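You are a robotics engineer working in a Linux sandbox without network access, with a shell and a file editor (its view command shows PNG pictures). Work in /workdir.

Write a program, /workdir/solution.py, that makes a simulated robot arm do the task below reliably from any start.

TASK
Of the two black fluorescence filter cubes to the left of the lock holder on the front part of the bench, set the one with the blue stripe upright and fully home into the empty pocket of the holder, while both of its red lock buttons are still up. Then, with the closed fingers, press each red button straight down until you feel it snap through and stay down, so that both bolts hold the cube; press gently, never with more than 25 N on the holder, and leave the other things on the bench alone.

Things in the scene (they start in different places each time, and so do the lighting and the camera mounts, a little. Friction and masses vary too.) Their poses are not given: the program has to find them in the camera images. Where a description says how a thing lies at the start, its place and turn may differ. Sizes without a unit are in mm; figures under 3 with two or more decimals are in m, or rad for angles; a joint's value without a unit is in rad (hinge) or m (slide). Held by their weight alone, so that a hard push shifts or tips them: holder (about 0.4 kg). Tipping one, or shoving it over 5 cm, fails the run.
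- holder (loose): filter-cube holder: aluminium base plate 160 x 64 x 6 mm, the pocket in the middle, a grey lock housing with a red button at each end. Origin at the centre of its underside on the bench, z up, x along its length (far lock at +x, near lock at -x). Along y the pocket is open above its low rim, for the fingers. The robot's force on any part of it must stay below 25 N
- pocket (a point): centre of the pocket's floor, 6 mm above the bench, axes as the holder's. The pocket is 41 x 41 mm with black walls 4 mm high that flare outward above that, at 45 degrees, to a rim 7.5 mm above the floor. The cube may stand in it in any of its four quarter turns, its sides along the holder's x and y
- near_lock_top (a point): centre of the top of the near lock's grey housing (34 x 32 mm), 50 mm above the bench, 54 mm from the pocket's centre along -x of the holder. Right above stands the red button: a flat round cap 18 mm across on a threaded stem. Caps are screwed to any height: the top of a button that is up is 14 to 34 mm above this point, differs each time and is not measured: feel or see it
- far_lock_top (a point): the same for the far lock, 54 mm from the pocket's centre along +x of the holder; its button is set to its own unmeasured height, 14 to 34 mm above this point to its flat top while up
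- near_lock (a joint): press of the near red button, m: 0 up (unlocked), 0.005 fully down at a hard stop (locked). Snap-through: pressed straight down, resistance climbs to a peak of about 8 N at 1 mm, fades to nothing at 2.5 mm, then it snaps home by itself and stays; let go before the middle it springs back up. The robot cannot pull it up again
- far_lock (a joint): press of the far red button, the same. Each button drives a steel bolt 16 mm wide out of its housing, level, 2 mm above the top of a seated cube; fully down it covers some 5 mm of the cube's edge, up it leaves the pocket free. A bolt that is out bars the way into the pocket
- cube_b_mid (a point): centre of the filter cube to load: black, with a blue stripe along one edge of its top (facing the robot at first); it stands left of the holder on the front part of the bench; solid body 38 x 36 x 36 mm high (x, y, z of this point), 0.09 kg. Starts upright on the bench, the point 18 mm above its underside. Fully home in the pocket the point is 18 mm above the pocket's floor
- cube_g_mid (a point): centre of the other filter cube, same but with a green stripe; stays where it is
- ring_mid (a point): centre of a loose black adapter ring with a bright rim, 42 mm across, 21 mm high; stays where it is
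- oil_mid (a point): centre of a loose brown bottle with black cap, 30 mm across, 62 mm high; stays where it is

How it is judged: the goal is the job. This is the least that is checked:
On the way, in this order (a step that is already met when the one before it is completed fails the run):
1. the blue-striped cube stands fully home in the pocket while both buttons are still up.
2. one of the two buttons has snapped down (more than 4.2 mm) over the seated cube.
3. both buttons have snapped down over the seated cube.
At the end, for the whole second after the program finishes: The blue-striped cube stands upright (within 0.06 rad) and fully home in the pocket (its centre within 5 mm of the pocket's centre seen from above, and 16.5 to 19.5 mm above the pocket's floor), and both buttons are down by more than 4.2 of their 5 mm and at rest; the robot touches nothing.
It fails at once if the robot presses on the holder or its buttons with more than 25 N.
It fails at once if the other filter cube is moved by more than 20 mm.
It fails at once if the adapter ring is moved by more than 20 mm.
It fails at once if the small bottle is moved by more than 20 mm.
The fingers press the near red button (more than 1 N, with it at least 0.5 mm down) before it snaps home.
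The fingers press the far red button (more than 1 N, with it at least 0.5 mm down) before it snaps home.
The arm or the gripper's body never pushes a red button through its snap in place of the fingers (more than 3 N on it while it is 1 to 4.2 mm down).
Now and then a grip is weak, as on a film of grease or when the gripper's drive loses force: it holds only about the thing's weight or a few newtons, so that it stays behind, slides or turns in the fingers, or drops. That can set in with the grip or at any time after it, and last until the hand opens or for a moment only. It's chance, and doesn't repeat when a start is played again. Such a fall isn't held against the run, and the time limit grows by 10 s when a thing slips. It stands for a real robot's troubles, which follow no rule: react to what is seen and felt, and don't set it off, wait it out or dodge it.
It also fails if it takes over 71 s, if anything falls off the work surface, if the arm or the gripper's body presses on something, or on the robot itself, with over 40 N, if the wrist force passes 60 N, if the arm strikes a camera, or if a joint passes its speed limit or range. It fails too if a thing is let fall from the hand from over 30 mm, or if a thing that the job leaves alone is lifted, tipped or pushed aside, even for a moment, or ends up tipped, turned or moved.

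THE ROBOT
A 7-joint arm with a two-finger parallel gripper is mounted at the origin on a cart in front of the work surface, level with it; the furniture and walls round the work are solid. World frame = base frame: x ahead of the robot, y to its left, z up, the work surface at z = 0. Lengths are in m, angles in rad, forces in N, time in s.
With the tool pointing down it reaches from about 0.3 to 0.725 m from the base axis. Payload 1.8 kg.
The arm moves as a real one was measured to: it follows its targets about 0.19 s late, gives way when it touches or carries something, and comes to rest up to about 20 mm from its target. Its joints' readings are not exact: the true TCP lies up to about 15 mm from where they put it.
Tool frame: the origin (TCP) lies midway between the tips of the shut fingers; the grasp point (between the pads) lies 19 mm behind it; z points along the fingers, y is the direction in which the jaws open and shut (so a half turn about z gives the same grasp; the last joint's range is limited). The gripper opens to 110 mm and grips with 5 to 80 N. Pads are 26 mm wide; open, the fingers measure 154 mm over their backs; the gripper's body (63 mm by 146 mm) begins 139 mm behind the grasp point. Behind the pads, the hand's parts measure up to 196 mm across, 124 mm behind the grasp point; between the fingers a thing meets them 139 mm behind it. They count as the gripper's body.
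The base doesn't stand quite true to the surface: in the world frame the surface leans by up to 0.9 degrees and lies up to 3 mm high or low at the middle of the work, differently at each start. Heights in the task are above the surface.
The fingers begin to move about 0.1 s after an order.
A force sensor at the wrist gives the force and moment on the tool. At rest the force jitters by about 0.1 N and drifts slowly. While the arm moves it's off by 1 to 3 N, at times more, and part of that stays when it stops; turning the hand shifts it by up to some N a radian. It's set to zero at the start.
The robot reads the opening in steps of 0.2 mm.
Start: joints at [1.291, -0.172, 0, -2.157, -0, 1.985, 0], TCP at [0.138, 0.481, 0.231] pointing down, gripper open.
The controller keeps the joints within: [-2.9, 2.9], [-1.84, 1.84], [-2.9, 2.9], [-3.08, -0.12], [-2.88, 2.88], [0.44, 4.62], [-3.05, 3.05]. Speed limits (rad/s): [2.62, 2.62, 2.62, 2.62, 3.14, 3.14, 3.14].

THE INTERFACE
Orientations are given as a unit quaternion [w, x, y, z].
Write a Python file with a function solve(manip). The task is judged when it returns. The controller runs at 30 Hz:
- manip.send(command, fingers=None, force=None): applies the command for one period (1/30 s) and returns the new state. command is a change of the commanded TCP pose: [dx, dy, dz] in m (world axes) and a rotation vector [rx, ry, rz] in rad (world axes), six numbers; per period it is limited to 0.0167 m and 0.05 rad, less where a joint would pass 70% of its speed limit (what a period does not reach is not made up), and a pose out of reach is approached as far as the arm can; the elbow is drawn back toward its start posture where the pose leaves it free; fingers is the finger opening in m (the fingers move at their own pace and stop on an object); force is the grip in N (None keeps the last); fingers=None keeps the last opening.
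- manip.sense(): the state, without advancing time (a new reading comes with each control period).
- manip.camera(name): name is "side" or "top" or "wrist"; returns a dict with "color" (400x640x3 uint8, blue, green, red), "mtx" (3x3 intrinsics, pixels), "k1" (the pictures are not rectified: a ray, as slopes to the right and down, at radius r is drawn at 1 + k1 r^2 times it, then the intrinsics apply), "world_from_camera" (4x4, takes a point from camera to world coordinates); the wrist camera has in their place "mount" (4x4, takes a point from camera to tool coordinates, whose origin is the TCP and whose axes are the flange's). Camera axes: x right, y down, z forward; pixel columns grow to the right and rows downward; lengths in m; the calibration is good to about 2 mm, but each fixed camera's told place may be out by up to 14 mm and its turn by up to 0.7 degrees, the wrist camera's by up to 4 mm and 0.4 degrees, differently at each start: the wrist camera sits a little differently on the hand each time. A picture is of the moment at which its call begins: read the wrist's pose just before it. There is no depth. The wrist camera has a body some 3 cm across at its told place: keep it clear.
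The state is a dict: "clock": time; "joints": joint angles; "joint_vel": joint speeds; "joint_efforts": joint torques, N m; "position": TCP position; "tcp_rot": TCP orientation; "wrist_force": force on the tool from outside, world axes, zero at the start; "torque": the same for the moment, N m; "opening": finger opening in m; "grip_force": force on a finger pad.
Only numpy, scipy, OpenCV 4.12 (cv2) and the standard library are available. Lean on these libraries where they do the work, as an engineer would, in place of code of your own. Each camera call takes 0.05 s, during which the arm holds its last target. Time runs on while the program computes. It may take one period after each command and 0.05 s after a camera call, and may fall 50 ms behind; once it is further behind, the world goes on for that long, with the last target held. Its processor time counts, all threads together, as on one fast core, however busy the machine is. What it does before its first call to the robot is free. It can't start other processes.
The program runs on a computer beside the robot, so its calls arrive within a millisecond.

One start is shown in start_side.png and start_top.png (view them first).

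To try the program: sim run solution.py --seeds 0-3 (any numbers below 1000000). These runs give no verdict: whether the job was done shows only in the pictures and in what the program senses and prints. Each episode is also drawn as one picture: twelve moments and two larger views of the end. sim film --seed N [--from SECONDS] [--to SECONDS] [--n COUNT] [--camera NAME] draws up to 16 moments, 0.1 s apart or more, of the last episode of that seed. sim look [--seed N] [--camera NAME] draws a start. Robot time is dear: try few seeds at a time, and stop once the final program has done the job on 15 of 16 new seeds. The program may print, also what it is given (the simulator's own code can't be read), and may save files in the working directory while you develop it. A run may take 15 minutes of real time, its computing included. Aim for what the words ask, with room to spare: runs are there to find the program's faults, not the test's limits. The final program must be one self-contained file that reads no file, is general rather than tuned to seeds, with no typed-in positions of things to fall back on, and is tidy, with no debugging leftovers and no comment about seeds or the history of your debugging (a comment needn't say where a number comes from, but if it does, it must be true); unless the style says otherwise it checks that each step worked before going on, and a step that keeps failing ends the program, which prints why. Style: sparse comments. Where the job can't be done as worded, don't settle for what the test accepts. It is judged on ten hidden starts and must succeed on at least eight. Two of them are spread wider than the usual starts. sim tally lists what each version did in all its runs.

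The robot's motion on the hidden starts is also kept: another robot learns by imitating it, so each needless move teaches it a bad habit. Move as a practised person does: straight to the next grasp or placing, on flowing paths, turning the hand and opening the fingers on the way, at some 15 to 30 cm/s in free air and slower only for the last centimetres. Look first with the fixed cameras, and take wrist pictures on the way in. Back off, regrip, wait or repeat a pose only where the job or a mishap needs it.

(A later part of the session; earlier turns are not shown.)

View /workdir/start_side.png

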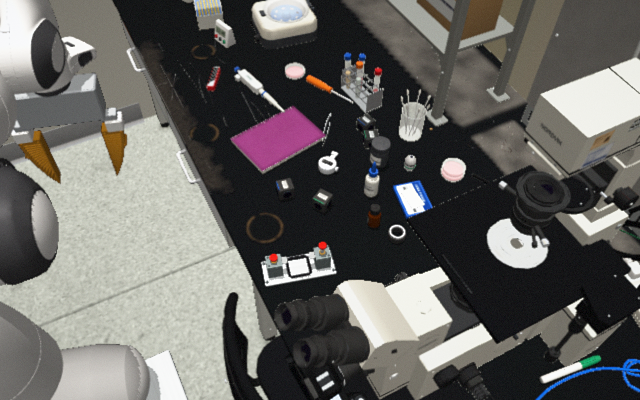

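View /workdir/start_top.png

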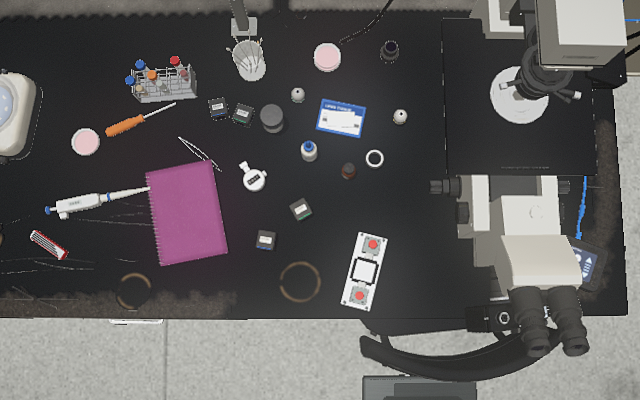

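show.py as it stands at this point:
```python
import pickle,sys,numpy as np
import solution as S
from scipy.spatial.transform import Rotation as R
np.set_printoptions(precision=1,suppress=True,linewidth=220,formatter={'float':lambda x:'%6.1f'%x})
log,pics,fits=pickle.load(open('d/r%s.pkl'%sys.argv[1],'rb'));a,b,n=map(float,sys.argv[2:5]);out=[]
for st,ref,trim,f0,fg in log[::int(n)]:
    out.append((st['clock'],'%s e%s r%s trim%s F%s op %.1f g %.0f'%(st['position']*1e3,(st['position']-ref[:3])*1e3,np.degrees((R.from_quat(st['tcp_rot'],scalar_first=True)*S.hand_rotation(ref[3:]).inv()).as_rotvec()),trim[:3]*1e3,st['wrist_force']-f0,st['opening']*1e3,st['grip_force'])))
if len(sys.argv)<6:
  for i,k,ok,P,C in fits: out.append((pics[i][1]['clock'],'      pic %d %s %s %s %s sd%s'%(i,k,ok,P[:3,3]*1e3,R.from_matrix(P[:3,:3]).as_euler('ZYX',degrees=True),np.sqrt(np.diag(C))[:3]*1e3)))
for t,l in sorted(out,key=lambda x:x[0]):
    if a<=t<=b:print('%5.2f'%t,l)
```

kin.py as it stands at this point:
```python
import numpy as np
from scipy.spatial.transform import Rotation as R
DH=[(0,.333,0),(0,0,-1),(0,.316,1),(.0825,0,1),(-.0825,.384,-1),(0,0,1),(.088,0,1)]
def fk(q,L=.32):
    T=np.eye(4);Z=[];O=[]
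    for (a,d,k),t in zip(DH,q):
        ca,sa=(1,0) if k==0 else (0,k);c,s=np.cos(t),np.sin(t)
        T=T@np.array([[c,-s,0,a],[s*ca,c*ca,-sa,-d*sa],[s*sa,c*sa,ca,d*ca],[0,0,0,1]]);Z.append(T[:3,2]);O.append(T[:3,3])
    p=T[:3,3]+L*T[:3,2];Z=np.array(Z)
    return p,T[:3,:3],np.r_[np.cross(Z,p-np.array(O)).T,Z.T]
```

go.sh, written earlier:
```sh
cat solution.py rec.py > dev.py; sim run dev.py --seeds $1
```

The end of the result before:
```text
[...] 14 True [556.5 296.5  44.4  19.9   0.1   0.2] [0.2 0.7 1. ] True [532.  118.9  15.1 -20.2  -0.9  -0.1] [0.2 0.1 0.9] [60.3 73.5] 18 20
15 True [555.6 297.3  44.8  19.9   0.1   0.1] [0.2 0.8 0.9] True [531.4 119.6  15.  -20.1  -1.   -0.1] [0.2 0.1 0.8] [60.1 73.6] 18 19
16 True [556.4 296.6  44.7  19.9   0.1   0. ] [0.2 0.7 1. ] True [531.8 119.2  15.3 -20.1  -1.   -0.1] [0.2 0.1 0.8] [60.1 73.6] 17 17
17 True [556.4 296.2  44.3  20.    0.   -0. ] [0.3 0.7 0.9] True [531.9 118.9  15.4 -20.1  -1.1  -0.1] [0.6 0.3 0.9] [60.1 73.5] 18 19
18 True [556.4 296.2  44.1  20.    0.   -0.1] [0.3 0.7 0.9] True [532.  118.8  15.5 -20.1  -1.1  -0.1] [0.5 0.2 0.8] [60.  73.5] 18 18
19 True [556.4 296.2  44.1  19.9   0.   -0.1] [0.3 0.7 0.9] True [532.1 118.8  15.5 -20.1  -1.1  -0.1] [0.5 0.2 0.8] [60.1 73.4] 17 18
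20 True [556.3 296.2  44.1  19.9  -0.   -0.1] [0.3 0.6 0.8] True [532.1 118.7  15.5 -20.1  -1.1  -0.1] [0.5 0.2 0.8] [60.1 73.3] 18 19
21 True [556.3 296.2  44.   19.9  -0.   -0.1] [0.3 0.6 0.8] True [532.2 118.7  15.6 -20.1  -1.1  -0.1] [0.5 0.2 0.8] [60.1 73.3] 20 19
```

```bash
cd /workdir; sh go.sh 0 | tee /tmp/o; n=$(grep -o 'r[0-9]*.pkl' /tmp/o | tr -dc 0-9); python3 show.py $n 0 40 4
```

```text
seed 0: ran (16.3 s)
  peaks (forces smoothed over 0.04 s; joint_speed as a share of its limit): {'wrist_N': 15.13, 'joint_speed': 0.27}
  printed:
    mount [-0.3  0.9  0. ] lean -0.06 cube [552.9 300.   36. ] holder [527.3 123.2   6.1]
    touch [ 2.9 -1.   2.3] [-1.   0.1  2.5]
    seat [ 3.  -0.8  1.8] [-1.7 -0.2  5.3]
    cap [-2.4 -0.9 -2.3] [-1.2 -0.3  2.8]
    snap 7.5875399579771665 0.004817619961084804 [-0.3  0.4  3.1]
    cap [-3.1 -0.6 -4.1] [-1.2  0.8  2.3]
    snap 7.625921475334307 0.005012535000258889 [-1.   1.2  4. ]
    /workdir/d/r924.pkl
seed 0 drawn, picture: /workdir/pics/film_3_0.png
1 run
 0.00       pic 0 Holder True [ 527.3  123.2    6.1] [ -19.9   -0.0    0.0] sd[   0.5    0.3    1.0]
 0.13 [ 137.9  479.9  228.6] e[   0.0    0.0   -0.0] r[   0.0   -0.0   -0.0] trim[  -0.0    0.0    0.0] F[  -0.1   -0.1    0.0] op 110.4 g 0
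 0.27 [ 137.9  479.9  228.6] e[   0.0   -0.0    0.0] r[   0.0    0.0   -0.0] trim[  -0.0   -0.0    0.0] F[  -0.1   -0.1   -0.1] op 96.3 g 0
 0.40 [ 139.2  479.1  228.2] e[  -0.9    0.2    0.3] r[  -0.1    0.0    0.2] trim[   0.3   -0.1   -0.1] F[  -0.9    0.3    0.5] op 59.9 g 0
 0.53 [ 145.9  475.3  225.6] e[  -2.6    0.0    0.6] r[  -0.3    0.3    0.6] trim[   1.3   -0.3   -0.4] F[  -1.2    0.7   -0.5] op 56.2 g 0
 0.67 [ 161.4  469.9  220.2] e[  -1.6    0.9   -0.0] r[  -0.2    0.4    0.6] trim[   2.6   -0.6   -0.7] F[  -0.9    0.7    0.4] op 56.1 g 0
 0.80 [ 183.6  461.8  212.5] e[   0.5    1.4   -1.1] r[  -0.1    0.6    0.2] trim[   3.2   -1.2   -0.6] F[  -0.7    0.6   -0.4] op 56.1 g 0
 0.93 [ 210.2  450.0  203.8] e[   1.9    0.5   -1.5] r[   0.0    0.5    0.1] trim[   3.0   -1.8   -0.1] F[  -0.2   -0.0   -1.0] op 56.1 g 0
 1.07 [ 238.9  436.0  195.3] e[   1.3   -0.8   -0.2] r[   0.1    0.2    0.1] trim[   2.5   -1.9    0.3] F[  -0.1    0.9   -0.0] op 56.1 g 0
 1.17       pic 2 Cube True [ 558.1  294.7   44.8] [  19.6   -0.2    0.1] sd[   2.6    2.1    3.9]
 1.25 [ 282.5  415.2  182.8] e[  -0.8   -1.8    2.3] r[   0.4    0.0   -0.0] trim[   2.6   -1.2   -0.4] F[  -0.3   -0.0    0.4] op 56.1 g 0
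 1.38 [ 316.2  399.8  171.1] e[  -2.7   -1.8    2.5] r[   0.4   -0.0    0.2] trim[   3.2   -0.5   -1.4] F[   0.5    1.3    0.6] op 56.1 g 0
 1.52 [ 353.3  381.0  155.7] e[  -3.9   -3.0   -0.9] r[   0.4   -0.2    0.3] trim[   4.6    0.2   -2.0] F[   0.7    0.6   -0.3] op 56.1 g 0
 1.52       pic 3 Cube True [ 556.2  296.0   46.1] [  19.6   -0.2    0.2] sd[   1.1    1.0    2.5]
 1.52       pic 3 Holder True [ 530.5  120.9   15.0] [ -20.5   -0.1    0.0] sd[   1.6    2.8    2.9]
 1.70 [ 407.4  351.9  137.2] e[  -2.3   -7.5   -3.0] r[  -0.4   -0.5    0.2] trim[   6.2    3.2   -0.5] F[   1.0   -1.2   -0.7] op 56.1 g 0
 1.83 [ 441.6  339.0  129.0] e[  -1.6   -5.9   -0.1] r[  -0.4   -0.5    0.3] trim[   6.8    6.3    0.3] F[   1.3   -0.8   -0.0] op 56.1 g 0
 1.87       pic 4 Cube True [ 555.2  296.5   46.6] [  19.6   -0.1    0.3] sd[   0.3    0.5    1.9]
 1.87       pic 4 Holder True [ 529.9  122.3   16.4] [ -20.4   -0.2    0.1] sd[   0.6    1.8    2.1]
 2.02 [ 482.0  327.6  117.5] e[  -1.7   -0.2    2.3] r[  -0.2   -0.3    0.3] trim[   7.5    8.0   -0.4] F[   1.4   -0.7    0.4] op 56.1 g 0
 2.15 [ 506.5  317.9  107.2] e[  -2.6    1.1    0.4] r[  -0.3   -0.1    0.1] trim[   8.1    7.8   -1.1] F[   1.1   -0.3   -0.4] op 56.1 g 0
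 2.22       pic 5 Cube True [ 554.6  296.7   46.4] [  19.7   -0.2    0.4] sd[   0.2    0.3    1.5]
 2.22       pic 5 Holder True [ 530.2  122.1   16.2] [ -20.4   -0.2    0.1] sd[   0.4    1.8    2.1]
 2.33 [ 534.6  304.4   95.3] e[  -0.7   -1.2   -2.5] r[  -0.6   -0.1   -0.9] trim[   8.8    8.0   -0.3] F[   1.0    0.0   -0.5] op 56.1 g 0
 2.47 [ 548.7  298.4   90.9] e[   0.7   -1.7   -2.3] r[  -0.6   -0.2   -1.4] trim[   8.5    8.7    0.8] F[   0.7   -0.5   -0.1] op 56.1 g 0
 2.57       pic 6 Cube True [ 554.3  296.8   46.1] [  19.9   -0.1    0.5] sd[   0.3    0.2    1.2]
 2.57       pic 6 Holder True [ 530.3  121.9   16.0] [ -20.4   -0.3    0.1] sd[   0.4    1.7    2.0]
 2.65 [ 556.2  297.7   85.2] e[   1.1    0.8    0.1] r[  -0.3   -0.1   -0.9] trim[   7.5    9.3    1.2] F[   0.7   -0.5    0.5] op 56.1 g 0
 2.78 [ 556.8  299.7   77.1] e[   1.7    2.8    2.8] r[  -0.2   -0.1   -0.5] trim[   6.9    8.7    0.5] F[   0.3   -0.2    0.2] op 56.1 g 0
 2.92 [ 558.3  301.7   61.3] e[   3.3    4.8    4.5] r[  -0.0   -0.1   -0.3] trim[   5.9    7.2   -1.2] F[   0.7    0.2    0.4] op 56.1 g 0
 2.92       pic 7 Cube True [ 553.7  296.7   45.4] [  19.9   -0.2    0.5] sd[   0.3    0.2    1.1]
 2.92       pic 7 Holder True [ 530.1  122.0   15.8] [ -20.4   -0.3    0.2] sd[   0.4    1.7    1.9]
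 3.10 [ 557.2  298.4   33.7] e[   2.3    1.5   -2.9] r[  -0.4    0.1   -0.2] trim[   4.2    5.2   -1.8] F[   0.3    0.2   -1.0] op 56.1 g 0
 3.23 [ 556.4  296.6   24.4] e[   1.7   -0.4   -7.4] r[  -0.4    0.2   -0.2] trim[   3.4    4.9    0.5] F[   0.1   -0.6   -1.3] op 56.1 g 0
 3.37 [ 557.1  297.8   24.0] e[   2.8    0.9   -3.9] r[  -0.1    0.1   -0.2] trim[   2.6    5.0    3.0] F[  -0.3   -0.7   -0.9] op 33.9 g 30
 3.40       pic 8 Cube True [ 553.6  296.0   44.5] [  19.8   -0.1    0.5] sd[   0.3    0.2    1.0]
 3.55 [ 556.9  299.5   24.1] e[   2.7    2.6   -3.0] r[   0.1    0.1   -0.2] trim[   1.0    4.0    4.9] F[  -0.2   -0.2   -1.3] op 33.9 g 30
 3.68 [ 557.8  300.7   27.0] e[   3.5    3.8   -3.4] r[   0.4   -0.0   -0.2] trim[  -0.1    2.8    6.4] F[  -0.2   -0.2   -2.1] op 33.9 g 30
 3.75       pic 9 Holder True [ 529.8  122.0   15.2] [ -20.4   -0.3    0.2] sd[   0.3    1.7    1.7]
 3.75       pic 9 Cube True [ 555.6  299.6   51.8] [  19.8   -0.8    1.0] sd[   0.2    0.1    0.4]
 3.87 [ 560.0  303.0   46.1] e[   5.7    6.1   -6.1] r[   0.9   -0.6    0.0] trim[  -3.0   -0.2    9.9] F[   0.2   -0.0   -2.0] op 33.9 g 30
 4.00 [ 556.0  300.5   70.0] e[   1.8    3.6   -4.1] r[   0.9   -0.3    0.4] trim[  -4.8   -2.4   12.2] F[  -0.8    0.7   -1.6] op 33.9 g 30
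 4.10       pic 10 Holder True [ 530.4  121.1   15.0] [ -20.4   -0.3    0.2] sd[   0.4    1.6    1.8]
 4.10       pic 10 Cube True [ 549.7  293.3  109.5] [  19.6   -0.6    1.3] sd[   0.2    0.1    0.4]
 4.18 [ 554.2  289.6  102.5] e[  -1.5    2.5    5.3] r[   0.9   -0.1    0.5] trim[  -4.5   -4.6   11.5] F[  -0.6   -0.1    0.3] op 33.9 g 30
 4.32 [ 559.7  273.0  111.3] e[   2.1    3.4   10.0] r[   0.8   -0.4    0.8] trim[  -4.4   -6.2    7.9] F[   0.3    1.1    1.0] op 33.9 g 30
 4.45 [ 561.3  244.8  103.9] e[   2.6   -0.2    2.6] r[  -0.1    0.3    0.6] trim[  -5.6   -7.5    4.6] F[   1.0    0.7   -1.5] op 33.9 g 30
 4.45       pic 11 Holder True [ 530.6  119.6   14.4] [ -20.2   -0.5    0.1] sd[   0.3    1.1    1.7]
 4.45       pic 11 Cube True [ 557.1  243.5  123.9] [   4.2    0.0    0.4] sd[   0.2    0.1    0.4]
 4.63 [ 556.0  198.7   92.4] e[  -0.2   -6.1   -8.9] r[  -1.0    1.5    1.0] trim[  -6.2   -5.6    6.9] F[   0.8   -0.7   -2.8] op 33.9 g 30
 4.77 [ 553.3  171.2   95.7] e[   2.2   -3.8   -5.6] r[  -0.7    1.0    0.7] trim[  -6.6   -3.3   10.3] F[  -0.2   -2.2   -1.4] op 33.9 g 30
 4.80       pic 12 Holder True [ 531.0  119.8   14.3] [ -20.1   -0.6    0.1] sd[   0.3    0.3    1.1]
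 4.80       pic 12 Cube True [ 547.8  165.3  117.5] [ -14.5    0.3   -0.3] sd[   0.2    0.1    0.4]
 4.95 [ 542.9  139.8  106.2] e[   0.7   -0.4    4.9] r[  -0.0    0.3    0.5] trim[  -7.8   -1.9   10.5] F[   0.3   -2.1   -0.4] op 33.9 g 30
 5.08 [ 533.8  125.0  107.9] e[  -3.2    0.4    6.6] r[   0.3    0.2   -0.0] trim[  -7.4   -1.4    8.0] F[  -0.8   -0.2   -0.4] op 33.9 g 30
 5.15       pic 13 Holder True [ 531.1  119.5   14.6] [ -20.0   -0.7    0.1] sd[   0.2    0.2    1.0]
 5.15       pic 13 Cube True [ 526.1  121.2  125.7] [ -20.4   -0.0    0.8] sd[   0.2    0.1    0.5]
 5.27 [ 528.3  118.3  101.1] e[  -6.9   -0.7    1.3] r[   0.4    0.1   -0.4] trim[  -4.4   -0.8    5.6] F[   0.4    0.2   -0.5] op 33.9 g 30
 5.40 [ 527.6  119.5   95.9] e[  -7.6    0.5    3.4] r[   0.3   -0.0   -0.2] trim[  -1.4   -0.6    4.7] F[  -0.1    1.1   -0.4] op 33.9 g 30
 5.50       pic 14 Holder True [ 530.9  119.6   14.6] [ -20.0   -0.9    0.2] sd[   0.2    0.1    0.9]
 5.50       pic 14 Cube True [ 524.2  121.1  111.2] [ -20.2   -0.4    0.8] sd[   0.2    0.1    0.5]
 5.58 [ 529.7  120.4   88.5] e[  -5.7    1.7    2.5] r[   0.2   -0.2   -0.2] trim[   2.3   -1.4    3.1] F[   0.1    0.3    0.2] op 33.9 g 30
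 5.72 [ 530.4  118.7   83.4] e[  -5.0    0.1   -0.5] r[   0.0   -0.1   -0.3] trim[   4.4   -1.9    2.7] F[   0.6   -0.5   -0.3] op 33.9 g 30
 5.85 [ 530.8  117.4   81.0] e[  -4.5   -1.3   -1.9] r[  -0.0    0.0   -0.4] trim[   6.4   -1.6    3.2] F[  -0.0   -0.1   -0.4] op 33.9 g 30
 5.85       pic 15 Holder True [ 530.8  119.8   14.8] [ -20.0   -1.0    0.2] sd[   0.2    0.1    0.8]
 5.85       pic 15 Cube True [ 526.1  118.1   99.8] [ -20.5   -0.4    0.5] sd[   0.2    0.1    0.5]
 6.03 [ 533.1  118.4   82.2] e[  -2.1   -0.3    0.1] r[   0.1   -0.2   -0.4] trim[   8.3   -1.0    3.9] F[  -0.2    0.2    0.1] op 33.9 g 30
 6.17 [ 534.7  119.8   83.2] e[  -0.6    0.9    1.3] r[   0.1   -0.3   -0.3] trim[   8.9   -1.1    3.6] F[  -0.1    0.1    0.4] op 33.9 g 30
 6.20       pic 16 Holder True [ 530.8  119.8   14.9] [ -20.0   -1.0    0.2] sd[   0.1    0.1    0.7]
 6.20       pic 16 Cube True [ 529.8  120.6  101.6] [ -20.3   -0.7    0.7] sd[   0.2    0.1    0.5]
 6.35 [ 534.7  119.5   78.3] e[  -0.5    0.5    1.9] r[   0.0   -0.1   -0.4] trim[   9.3   -1.6    2.4] F[  -0.3   -0.1    0.9] op 33.9 g 30
 6.48 [ 537.0  118.5   67.3] e[   1.8   -0.4    3.7] r[  -0.2   -0.2   -0.4] trim[   9.2   -1.7    0.9] F[  -0.1   -0.3    0.1] op 33.9 g 30
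 6.62 [ 537.8  117.6   51.0] e[   2.5   -1.3    2.5] r[  -0.5    0.1   -0.3] trim[   8.3   -1.4   -0.5] F[   0.3    0.4   -1.1] op 33.9 g 30
 6.75 [ 537.7  117.3   38.7] e[   2.4   -1.6   -4.5] r[  -0.7    0.2   -0.2] trim[   7.3   -0.8    0.0] F[   0.5    0.1   -1.2] op 33.9 g 30
 6.88 [ 537.9  117.3   35.1] e[   2.6   -1.5   -5.0] r[  -0.7    0.1   -0.2] trim[   6.3   -0.2    2.2] F[  -0.2    0.2   -0.3] op 33.9 g 30
 7.02 [ 538.0  117.6   35.0] e[   2.7   -1.3   -2.3] r[  -0.6    0.1   -0.2] trim[   5.2    0.4    3.8] F[  -0.4    0.2    0.1] op 33.9 g 30
 7.15 [ 538.2  117.9   34.5] e[   2.9   -1.0    0.2] r[  -0.4    0.0   -0.2] trim[   4.1    0.9    4.3] F[  -1.3    0.1    3.6] op 33.9 g 30
 7.28 [ 538.3  118.1   34.1] e[   3.0   -0.8    2.7] r[  -0.3   -0.1   -0.1] trim[   2.9    1.2    4.3] F[  -1.5   -0.2    5.9] op 33.9 g 30
 7.42 [ 538.3  118.2   33.7] e[   3.0   -0.7    5.4] r[  -0.2   -0.2   -0.1] trim[   1.7    1.5    4.3] F[   0.6    0.1    0.5] op 45.4 g 0
 7.45       pic 17 Holder True [ 530.5  120.4   15.1] [ -20.0   -1.0    0.3] sd[   0.2    0.1    0.7]
 7.60 [ 537.1  118.5   32.8] e[   1.8   -0.4   -1.4] r[  -0.1   -0.1   -0.0] trim[   0.4    1.9    3.1] F[   0.6    0.1    0.4] op 51.9 g 0
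 7.73 [ 538.1  119.5   35.0] e[   2.9    0.5   -4.2] r[   0.0   -0.3    0.0] trim[  -0.3    1.9    4.3] F[   0.4    0.5   -0.4] op 51.9 g 0
 7.80       pic 18 Holder True [ 530.5  120.3   15.1] [ -20.0   -1.0    0.3] sd[   0.1    0.1    0.6]
 7.92 [ 537.4  122.0   52.6] e[   2.4    2.6   -7.4] r[   0.5   -0.5    0.1] trim[  -2.5    1.1    8.2] F[   0.2    1.0    0.5] op 51.9 g 0
 8.05 [ 532.4  122.9   74.1] e[  -2.4    3.4   -2.9] r[   1.1   -0.2    0.9] trim[  -2.8   -0.1   10.6] F[   0.5    0.2    0.4] op 51.9 g 0
 8.15       pic 19 Holder True [ 531.2  119.3   15.1] [ -20.0   -1.1    0.3] sd[   0.2    0.1    0.7]
 8.23 [ 522.2  123.2   96.3] e[  -1.3   -0.1    6.8] r[   1.0   -0.3    1.0] trim[  -2.2   -0.9    8.7] F[   1.2   -0.9    2.9] op 19.8 g 0
 8.37 [ 507.3  129.2   96.3] e[  -0.3    0.4    6.6] r[   1.0   -0.3    0.6] trim[  -2.1   -0.8    5.6] F[   0.5   -1.0    0.9] op 1.2 g 0
 8.50 [ 490.0  137.2   91.8] e[  -1.7    3.3    2.1] r[   0.8   -0.1    0.4] trim[  -1.6   -1.4    3.6] F[   0.2    0.9    0.4] op 0.5 g 0
 8.50       pic 20 Holder True [ 532.1  119.5   15.5] [ -20.0   -1.2    0.3] sd[   0.3    0.2    0.7]
 8.68 [ 478.7  142.3   88.0] e[  -1.0    4.5   -1.8] r[   0.5   -0.0    0.3] trim[  -0.1   -4.1    3.8] F[  -0.4    1.3   -0.8] op 0.5 g 0
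 8.82 [ 478.5  139.9   88.0] e[  -1.1    2.0   -1.7] r[   0.3   -0.0    0.2] trim[   0.5   -5.6    4.5] F[   0.2    0.5   -0.5] op 0.5 g 0
 8.85       pic 21 Holder True [ 532.2  119.7   15.9] [ -20.0   -1.2    0.4] sd[   0.2    0.2    0.6]
 9.00 [ 478.7  138.7   88.0] e[  -1.3    0.5    1.0] r[   0.2   -0.0    0.1] trim[   1.2   -6.2    4.7] F[   0.1    0.3   -0.1] op 0.5 g 0
 9.13 [ 478.4  138.4   87.1] e[  -1.7    0.2    2.1] r[   0.1    0.0    0.1] trim[   1.7   -6.4    4.1] F[   0.1    0.2    0.2] op 0.5 g 0
 9.27 [ 477.1  137.4   84.0] e[  -3.0   -0.9    2.5] r[  -0.1    0.3   -0.0] trim[   2.6   -6.3    3.1] F[   0.4    0.4    0.2] op 0.5 g 0
 9.40 [ 475.3  136.3   79.9] e[  -4.9   -2.0    1.4] r[  -0.4    0.7   -0.1] trim[   4.1   -5.8    2.2] F[  -0.0    0.2   -0.1] op 0.5 g 0
 9.53 [ 475.4  136.3   76.4] e[  -4.7   -2.0    0.8] r[  -0.4    0.8   -0.1] trim[   6.1   -4.9    1.8] F[   0.4    0.1   -0.5] op 0.5 g 0
 9.67 [ 477.8  137.4   73.8] e[  -2.4   -0.9    1.1] r[  -0.3    0.5   -0.1] trim[   7.6   -4.3    1.5] F[  -1.2   -0.3    2.8] op 0.5 g 2
 9.80 [ 477.8  137.3   73.5] e[  -2.3   -1.0    3.8] r[  -0.3    0.5   -0.1] trim[   8.5   -3.9    1.5] F[  -1.7   -0.1    4.2] op 0.5 g 2
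 9.93 [ 478.0  137.4   73.5] e[  -2.1   -0.9    7.1] r[  -0.3    0.5   -0.1] trim[   9.5   -3.5    1.5] F[  -2.4   -0.3    4.3] op 0.5 g 2
10.07 [ 479.2  138.0   73.2] e[  -0.9   -0.3    9.4] r[  -0.2    0.3   -0.1] trim[  10.1   -3.2    1.5] F[  -2.5    0.0    5.7] op 0.5 g 3
10.20 [ 480.2  138.4   72.9] e[   0.1    0.1   11.5] r[  -0.2    0.1   -0.1] trim[  10.3   -3.2    1.5] F[  -2.7    0.2    6.8] op 0.5 g 3
10.33 [ 480.6  138.6   72.5] e[   0.5    0.3   13.5] r[  -0.1    0.1   -0.1] trim[  10.2   -3.3    1.5] F[  -2.7    0.1    7.5] op 0.5 g 4
10.47 [ 481.4  139.0   70.6] e[   1.3    0.6   14.0] r[  -0.0   -0.0   -0.0] trim[  10.0   -3.4    1.5] F[   0.1    0.6    0.9] op 0.5 g 0
10.53       pic 22 Holder True [ 532.5  120.6   15.6] [ -20.0   -1.2    0.4] sd[   0.4    0.3    0.6]
10.65 [ 483.1  139.3   68.5] e[   3.0    1.0   15.2] r[   0.1   -0.3    0.0] trim[   8.6   -3.9    1.5] F[  -1.5    0.8    7.3] op 0.5 g 4
10.78 [ 483.9  139.6   69.9] e[   3.8    1.2    3.6] r[   0.2   -0.5    0.0] trim[   7.3   -4.3    0.8] F[  -0.2    0.1   -0.4] op 0.5 g 0
10.88       pic 23 Holder True [ 532.6  120.8   15.6] [ -20.0   -1.3    0.4] sd[   0.4    0.3    0.6]
10.97 [ 488.1  139.4   77.1] e[   6.1    1.0  -11.0] r[   0.2   -0.8   -0.2] trim[   4.8   -5.1    3.0] F[  -0.5    0.7   -1.6] op 0.5 g 0
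11.10 [ 495.9  135.7   90.8] e[   2.6    1.3   -9.1] r[  -0.1   -0.8   -0.9] trim[   3.4   -5.8    7.3] F[  -0.4    0.2   -1.4] op 0.5 g 0
11.23 [ 512.0  127.8  108.2] e[  -0.9    0.4    5.0] r[  -0.1   -1.2   -0.9] trim[   3.3   -6.4    8.6] F[  -0.9    1.4    0.8] op 0.5 g 0
11.23       pic 24 Holder True [ 532.5  120.5   15.7] [ -20.1   -1.3    0.4] sd[   0.7    0.3    0.7]
11.42 [ 543.1  110.8  117.8] e[  -2.3   -4.9   14.5] r[  -0.2   -1.5   -0.4] trim[   4.3   -5.4    1.9] F[  -0.2   -1.0    0.6] op 0.5 g 0
11.55 [ 564.3  100.9  108.8] e[  -1.7   -7.1    5.5] r[  -0.6   -0.9   -0.2] trim[   4.9   -2.9   -2.9] F[   0.5   -0.5    0.0] op 0.5 g 0
11.58       pic 25 Holder True [ 532.2  119.7   15.9] [ -20.1   -1.3    0.4] sd[   1.1    0.5    0.8]
11.73 [ 582.6   99.2   92.6] e[   1.7   -3.1  -10.6] r[  -0.8    0.1   -0.1] trim[   4.4    0.4   -1.3] F[   1.5    0.1   -1.6] op 0.5 g 0
11.87 [ 586.4  101.2   92.1] e[   5.0   -0.7  -11.2] r[  -0.6    0.3   -0.1] trim[   2.8    1.3    3.5] F[  -0.5    0.6   -1.0] op 0.5 g 0
11.93       pic 26 Holder True [ 532.1  119.5   16.0] [ -20.1   -1.3    0.4] sd[   1.2    0.5    0.9]
12.05 [ 588.2  102.4   99.9] e[   7.0    1.1   -1.2] r[  -0.4    0.0   -0.1] trim[  -0.6    1.1    7.0] F[  -0.2    0.8   -0.6] op 0.5 g 0
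12.18 [ 588.2  102.7  102.7] e[   7.1    1.4    3.1] r[  -0.3   -0.1   -0.0] trim[  -3.5    0.7    6.8] F[   0.1    1.0    0.1] op 0.5 g 0
12.28       pic 27 Holder True [ 532.0  119.4   16.1] [ -20.1   -1.4    0.4] sd[   1.2    0.5    0.8]
12.37 [ 584.3  101.7   99.5] e[   3.3    0.6    0.9] r[  -0.3    0.4   -0.1] trim[  -6.6    0.0    5.5] F[  -0.1    1.1   -0.5] op 0.5 g 0
12.50 [ 580.7  100.4   96.7] e[  -0.3   -0.6   -1.5] r[  -0.4    0.8   -0.1] trim[  -7.3   -0.0    5.6] F[   0.1    1.1   -0.8] op 0.5 g 0
12.63 [ 579.2   99.8   96.7] e[  -1.8   -1.2   -1.3] r[  -0.4    0.9   -0.1] trim[  -6.9    0.3    6.2] F[  -0.1    1.0   -0.4] op 0.5 g 0
12.77 [ 579.3   99.9   97.5] e[  -1.7   -1.1    1.6] r[  -0.3    0.6   -0.1] trim[  -6.1    0.8    6.2] F[  -0.0    1.0   -0.1] op 0.5 g 0
12.90 [ 579.9  100.4   95.7] e[  -1.0   -0.6    2.8] r[  -0.2    0.3   -0.0] trim[  -5.6    1.2    5.3] F[   0.1    0.9   -0.3] op 0.5 g 0
13.03 [ 579.1  100.4   91.9] e[  -1.9   -0.6    2.0] r[  -0.1    0.2    0.0] trim[  -5.1    1.4    4.3] F[   0.0    0.7   -0.3] op 0.5 g 0
13.17 [ 577.9  100.2   88.7] e[  -3.0   -0.8    1.7] r[   0.0    0.2    0.1] trim[  -4.1    1.7    3.6] F[  -0.3    0.9   -0.3] op 0.5 g 0
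13.30 [ 577.7  100.3   86.7] e[  -3.3   -0.7    2.6] r[   0.1    0.1    0.1] trim[  -2.9    2.0    2.8] F[  -0.1    0.5   -0.7] op 0.5 g 0
13.43 [ 577.8  100.4   85.7] e[  -3.1   -0.6    4.5] r[   0.1    0.0    0.2] trim[  -1.6    2.3    1.5] F[  -1.2    0.8    2.3] op 0.5 g 1
13.57 [ 577.9  100.4   85.4] e[  -3.1   -0.6    7.1] r[   0.1    0.0    0.2] trim[  -0.3    2.5    1.5] F[  -1.5    0.9    3.7] op 0.5 g 2
13.70 [ 577.9  100.4   85.1] e[  -3.1   -0.6   10.2] r[   0.1    0.0    0.2] trim[   0.9    2.8    1.5] F[  -1.6    0.7    4.9] op 0.5 g 3
13.83 [ 577.9  100.4   84.8] e[  -3.0   -0.6   12.5] r[   0.1    0.0    0.2] trim[   2.1    3.0    1.5] F[  -2.1    0.7    6.2] op 0.5 g 3
13.97 [ 578.0  100.4   84.4] e[  -3.0   -0.6   14.5] r[   0.1    0.1    0.2] trim[   3.3    3.2    1.5] F[  -2.5    0.8    7.5] op 0.5 g 4
14.10 [ 578.1  100.5   83.2] e[  -2.9   -0.5   15.8] r[   0.1    0.1    0.2] trim[   4.5    3.5    1.5] F[  -2.4    1.1    5.5] op 0.5 g 2
14.23 [ 579.5  101.0   79.6] e[  -1.5    0.0   14.5] r[   0.1   -0.0    0.3] trim[   5.5    3.6    1.5] F[  -6.5   -0.1   14.8] op 0.5 g 7
14.37 [ 580.7  101.3   80.7] e[  -0.3    0.3   17.8] r[   0.2   -0.1    0.3] trim[   5.9    3.5    1.5] F[  -3.1    0.6    3.6] op 0.5 g 2
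14.50 [ 584.6  102.4   83.9] e[   3.7    1.4   -2.0] r[   0.3   -0.6    0.3] trim[   5.5    3.2    1.5] F[  -0.2    1.2   -0.5] op 0.5 g 0
14.63 [ 588.2  102.8   90.9] e[   7.2    1.8   -7.3] r[   0.2   -0.7    0.2] trim[   3.4    2.6    1.5] F[   0.2    0.7   -1.2] op 0.5 g 0
14.77 [ 587.8  101.8  101.7] e[   6.9    0.8   -9.8] r[   0.1   -0.5   -0.1] trim[   0.5    2.0    1.5] F[   0.2    1.2    0.1] op 0.5 g 0
14.90 [ 586.2  100.9  111.7] e[   5.2   -0.1   -8.1] r[   0.0   -0.5   -0.3] trim[  -2.0    1.8    1.5] F[  -0.4    0.5   -0.1] op 0.5 g 0
```

```bash
cd /workdir; which gcc cc; cat > ident.py <<'E'
import pickle
from kin import *
from scipy.optimize import differential_evolution as de
np.set_printoptions(precision=3,suppress=True,linewidth=200)
log,pics=pickle.load(open('d/ex1.pkl','rb'));L=.3483
t=np.array([s['clock'] for P,Q,s in log]);q=np.array([s['joints'] for P,Q,s in log])
# commanded joints: damped-least-squares IK with a null-space pull
def ik(k):
    q0=np.array([1.291,-.172,0,-2.157,0,1.985,0]);x=q0.copy();o=[]
    p,Rm,J=fk(x,L);dp=p-log[0][0];dR=R.from_matrix(Rm)*R.from_quat(log[0][1],scalar_first=True).inv()
    for P,Q,s in log:
        for it in range(3):
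            p,Rm,J=fk(x,L);e=np.r_[P+dp-p,(dR*R.from_quat(Q,scalar_first=True)*R.from_matrix(Rm).inv()).as_rotvec()];Ji=np.linalg.pinv(J)
            x=x+Ji@e+(it==0)*k*(np.eye(7)-Ji@J)@(q0-x)
        o.append(x)
    return np.array(o)
for k in(.005,.01,.02,.03,.05):
    u=ik(k);print(k,(u-q)[::60,2])
E
python3 ident.py
```

```text
0.005 [ 0.    -0.087 -0.199 -0.279 -0.386 -0.457 -0.486 -0.503 -0.511 -0.513 -0.525]
0.01 [ 0.    -0.086 -0.19  -0.268 -0.378 -0.454 -0.483 -0.5   -0.509 -0.511 -0.524]
0.02 [ 0.    -0.083 -0.179 -0.26  -0.376 -0.457 -0.483 -0.499 -0.508 -0.511 -0.524]
0.03 [ 0.    -0.08  -0.174 -0.259 -0.378 -0.46  -0.483 -0.499 -0.508 -0.511 -0.525]
0.05 [ 0.    -0.076 -0.17  -0.259 -0.38  -0.462 -0.482 -0.498 -0.508 -0.511 -0.525]
which: no gcc in (/usr/local/sbin:/usr/local/bin:/usr/sbin:/usr/bin:/sbin:/bin)
which: no cc in (/usr/local/sbin:/usr/local/bin:/usr/sbin:/usr/bin:/sbin:/bin)
```

```bash
cd /workdir; cat > ident.py <<'E'
import pickle
from kin import *
from scipy.optimize import differential_evolution as de
np.set_printoptions(precision=3,suppress=True,linewidth=200)
log,pics=pickle.load(open('d/ex1.pkl','rb'));L=.3483
t=np.array([s['clock'] for P,Q,s in log]);q=np.array([s['joints'] for P,Q,s in log])
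x=q[0].copy();u=[];K=[0,1,3,4,5,6]
for (P,Q,s),q3 in zip(log,np.interp(t+.19,t,q[:,2])):
    x[2]=q3
    for it in range(3):
        p,Rm,J=fk(x,L);x[K]+=np.linalg.solve(J[:,K],np.r_[P-p,(R.from_quat(Q,scalar_first=True)*R.from_matrix(Rm).inv()).as_rotvec()])
    u.append(x.copy())
u=np.array(u);dt=1/120;tt=np.arange(0,t[-1],dt);U=u[np.clip(np.searchsorted(t-1/30,tt,'right')-1,0,None)]
idx=np.clip(np.round(t/dt).astype(int),0,len(tt)-1)
def sim(p,j):
    w,z,d,f,b,b1,eps=p;n=len(w);X=np.full(n,q[0,j]);V=np.zeros(n);H=np.zeros(n);o=[]
    UU=np.array([np.interp(tt-k,tt,U[:,j]) for k in d]).T
    for k in range(len(tt)):
        o.append(X);H=np.clip(H+V*dt/eps,-1,1)
        V=(V+dt*w*w*(UU[k]-X-b-b1*(X-q[-1,j])-f*H))/(1+2*z*w*dt+(dt*w)**2*f/eps*(abs(H)<1));X=X+V*dt
    return np.array(o)[idx]
out=[]
for j in K:
    r=de(lambda p:np.sqrt(((sim(p,j)-q[:,j:j+1])**2).mean(0)),[(4,40),(.3,3),(0,.15),(0,.04),(-.02,.02),(-.05,.05),(1e-4,.01)],vectorized=True,updating='deferred',maxiter=70,popsize=12,polish=False,seed=0)
    print(j+1,r.x*[1,1,1,1e3,1e3,1,1e3],'rms mrad %.2f'%(r.fun*1e3));out.append(r.x)
np.save('d/model.npy',out)
E
python3 ident.py
```

```text
1 [10.797  0.629  0.073  0.295 -4.318  0.003  4.786] rms mrad 1.84
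2 [ 9.721  0.541  0.148 14.777 -3.198  0.029  0.401] rms mrad 8.49
4 [35.524  2.155  0.142 25.261  6.536 -0.043  9.835] rms mrad 6.94
5 [26.356  2.891  0.01  14.439  2.159 -0.008  1.47 ] rms mrad 2.77
6 [  7.631   0.593   0.056  24.811 -15.022   0.036   0.181] rms mrad 5.65
7 [35.917  2.734  0.072 24.628 -0.287  0.009  0.181] rms mrad 2.16
```

```bash
cd /workdir; cat >> kin.py <<'E'
MS=[4.97,.647,3.229,3.588,1.226,1.667,.735,1.5]
COM=[(0,0,-.05),(0,-.03,0),(.027,.039,-.067),(-.053,.104,.027),(-.012,.041,-.038),(.06,-.014,-.01),(.01,0,.06),(0,0,.16)]
IN=[.02,.015,.03,.025,.025,.004,.005,.006]
def mass(q):
    T=np.eye(4);Z=[];O=[];M=np.zeros((7,7));Ts=[]
    for (a,d,k),t in zip(DH,q):
        ca,sa=(1,0) if k==0 else (0,k);c,s=np.cos(t),np.sin(t)
        T=T@np.array([[c,-s,0,a],[s*ca,c*ca,-sa,-d*sa],[s*sa,c*sa,ca,d*ca],[0,0,0,1]]);Z.append(T[:3,2]);O.append(T[:3,3]);Ts.append(T)
    Z=np.array(Z);O=np.array(O)
    for i in range(8):
        n=min(i,6)+1;c=Ts[n-1][:3,:3]@COM[i]+O[n-1];Jv=np.cross(Z[:n],c-O[:n]);M[:n,:n]+=MS[i]*Jv@Jv.T+IN[i]*Z[:n]@Z[:n].T
    return M
KQ=np.array([40,30,50,25,35,25,10.]);DQ=np.array([4,6,5,5,3,2,1.])
E
cat > ident2.py <<'E'
exec(open('ident.py').read().split('def sim')[0])
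from scipy.optimize import least_squares
qq=np.array([np.interp(tt,t,q[:,j]) for j in range(7)]).T
Js=np.array([fk(x,L)[2] for x in qq]);Ms=np.array([mass(x) for x in qq]);Jf=np.array([fk(x,.107)[2] for x in qq])
def sim(P):
    n=len(P);kx,kr,dx,dr,kq,dq,d,arm,ms,eps,lp,Lx=P[:,:12].T;f=P[:,12:19];b=P[:,19:26]
    UU=np.array([[np.interp(tt-k,tt,U[:,j]) for j in range(7)] for k in d]).transpose(2,0,1)
    X=np.tile(q[0],(n,1));V=0*X;H=0*X;o=[];uf=X.copy();I=np.eye(7);e=lambda a:a[:,None,None]
    for k in range(len(tt)):
        o.append(X);Jv=Jf[k,:3]+e(Lx)*(Js[k,:3]-Jf[k,:3]);A=Jv.transpose(0,2,1)@Jv;B=Js[k,3:].T@Js[k,3:]
        Kp=e(kx)*A+e(kr)*B+e(kq)*np.diag(KQ);D=e(dx)*A+e(dr)*B+e(dq)*np.diag(DQ);M=e(ms)*Ms[k]+e(arm)*I
        uf=uf+(UU[k]-uf)*(dt/(dt+lp))[:,None]
        H=np.clip(H+V*dt/eps[:,None],-1,1);tau=(Kp@(uf-X)[...,None])[...,0]-f*H-b*min(1,tt[k])
        V=np.linalg.solve(M+dt*D+dt*dt*(Kp+I*(f/eps[:,None]*(abs(H)<1))[:,None]),M@V[...,None]+dt*tau[...,None])[...,0];X=X+V*dt
    return np.array(o)[idx]
W=np.array([1,2,.5,2,1,1.5,.5])*1e3
x0=np.r_[600,15,37,2,1,1,.04,.1,1,.001,.03,.3,[.6,1,.6,1,.5,.5,.4],np.zeros(7)];sc=np.r_[x0[:19],np.ones(7)*.5]
lo=np.r_[np.zeros(9),2e-4,0,0,np.zeros(7),-3*np.ones(7)]
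res=lambda P:((sim(P)-q[:,None])*W).transpose(1,0,2).reshape(len(P),-1)
def jac(x):
    r=res(np.r_[[x],x+np.diag(sc*.03)]);return ((r[1:]-r[0])/(sc*.03)[:,None]).T
r=least_squares(lambda x:res(x[None])[0],x0,jac,bounds=(lo,np.inf),x_scale=sc,max_nfev=40)
print(r.x[:12],r.x[12:19],r.x[19:],np.sqrt(((sim(r.x[None])[:,0]-q)**2).mean(0))*1e3);np.save('d/model.npy',r.x)
E
time python3 ident2.py
```

```text
[576.161  22.832  52.947   2.783   1.261   1.405   0.053   0.067   1.501   0.      0.029   0.   ] [1.089 1.715 0.013 1.266 1.08  0.927 0.782] [-0.046 -1.538 -0.999  1.083  0.423 -0.266 -0.087] [1.295 0.934 1.595 0.875 1.961 0.77  1.24 ]

real	0m30.044s
user	0m37.555s
sys	0m0.401s
```

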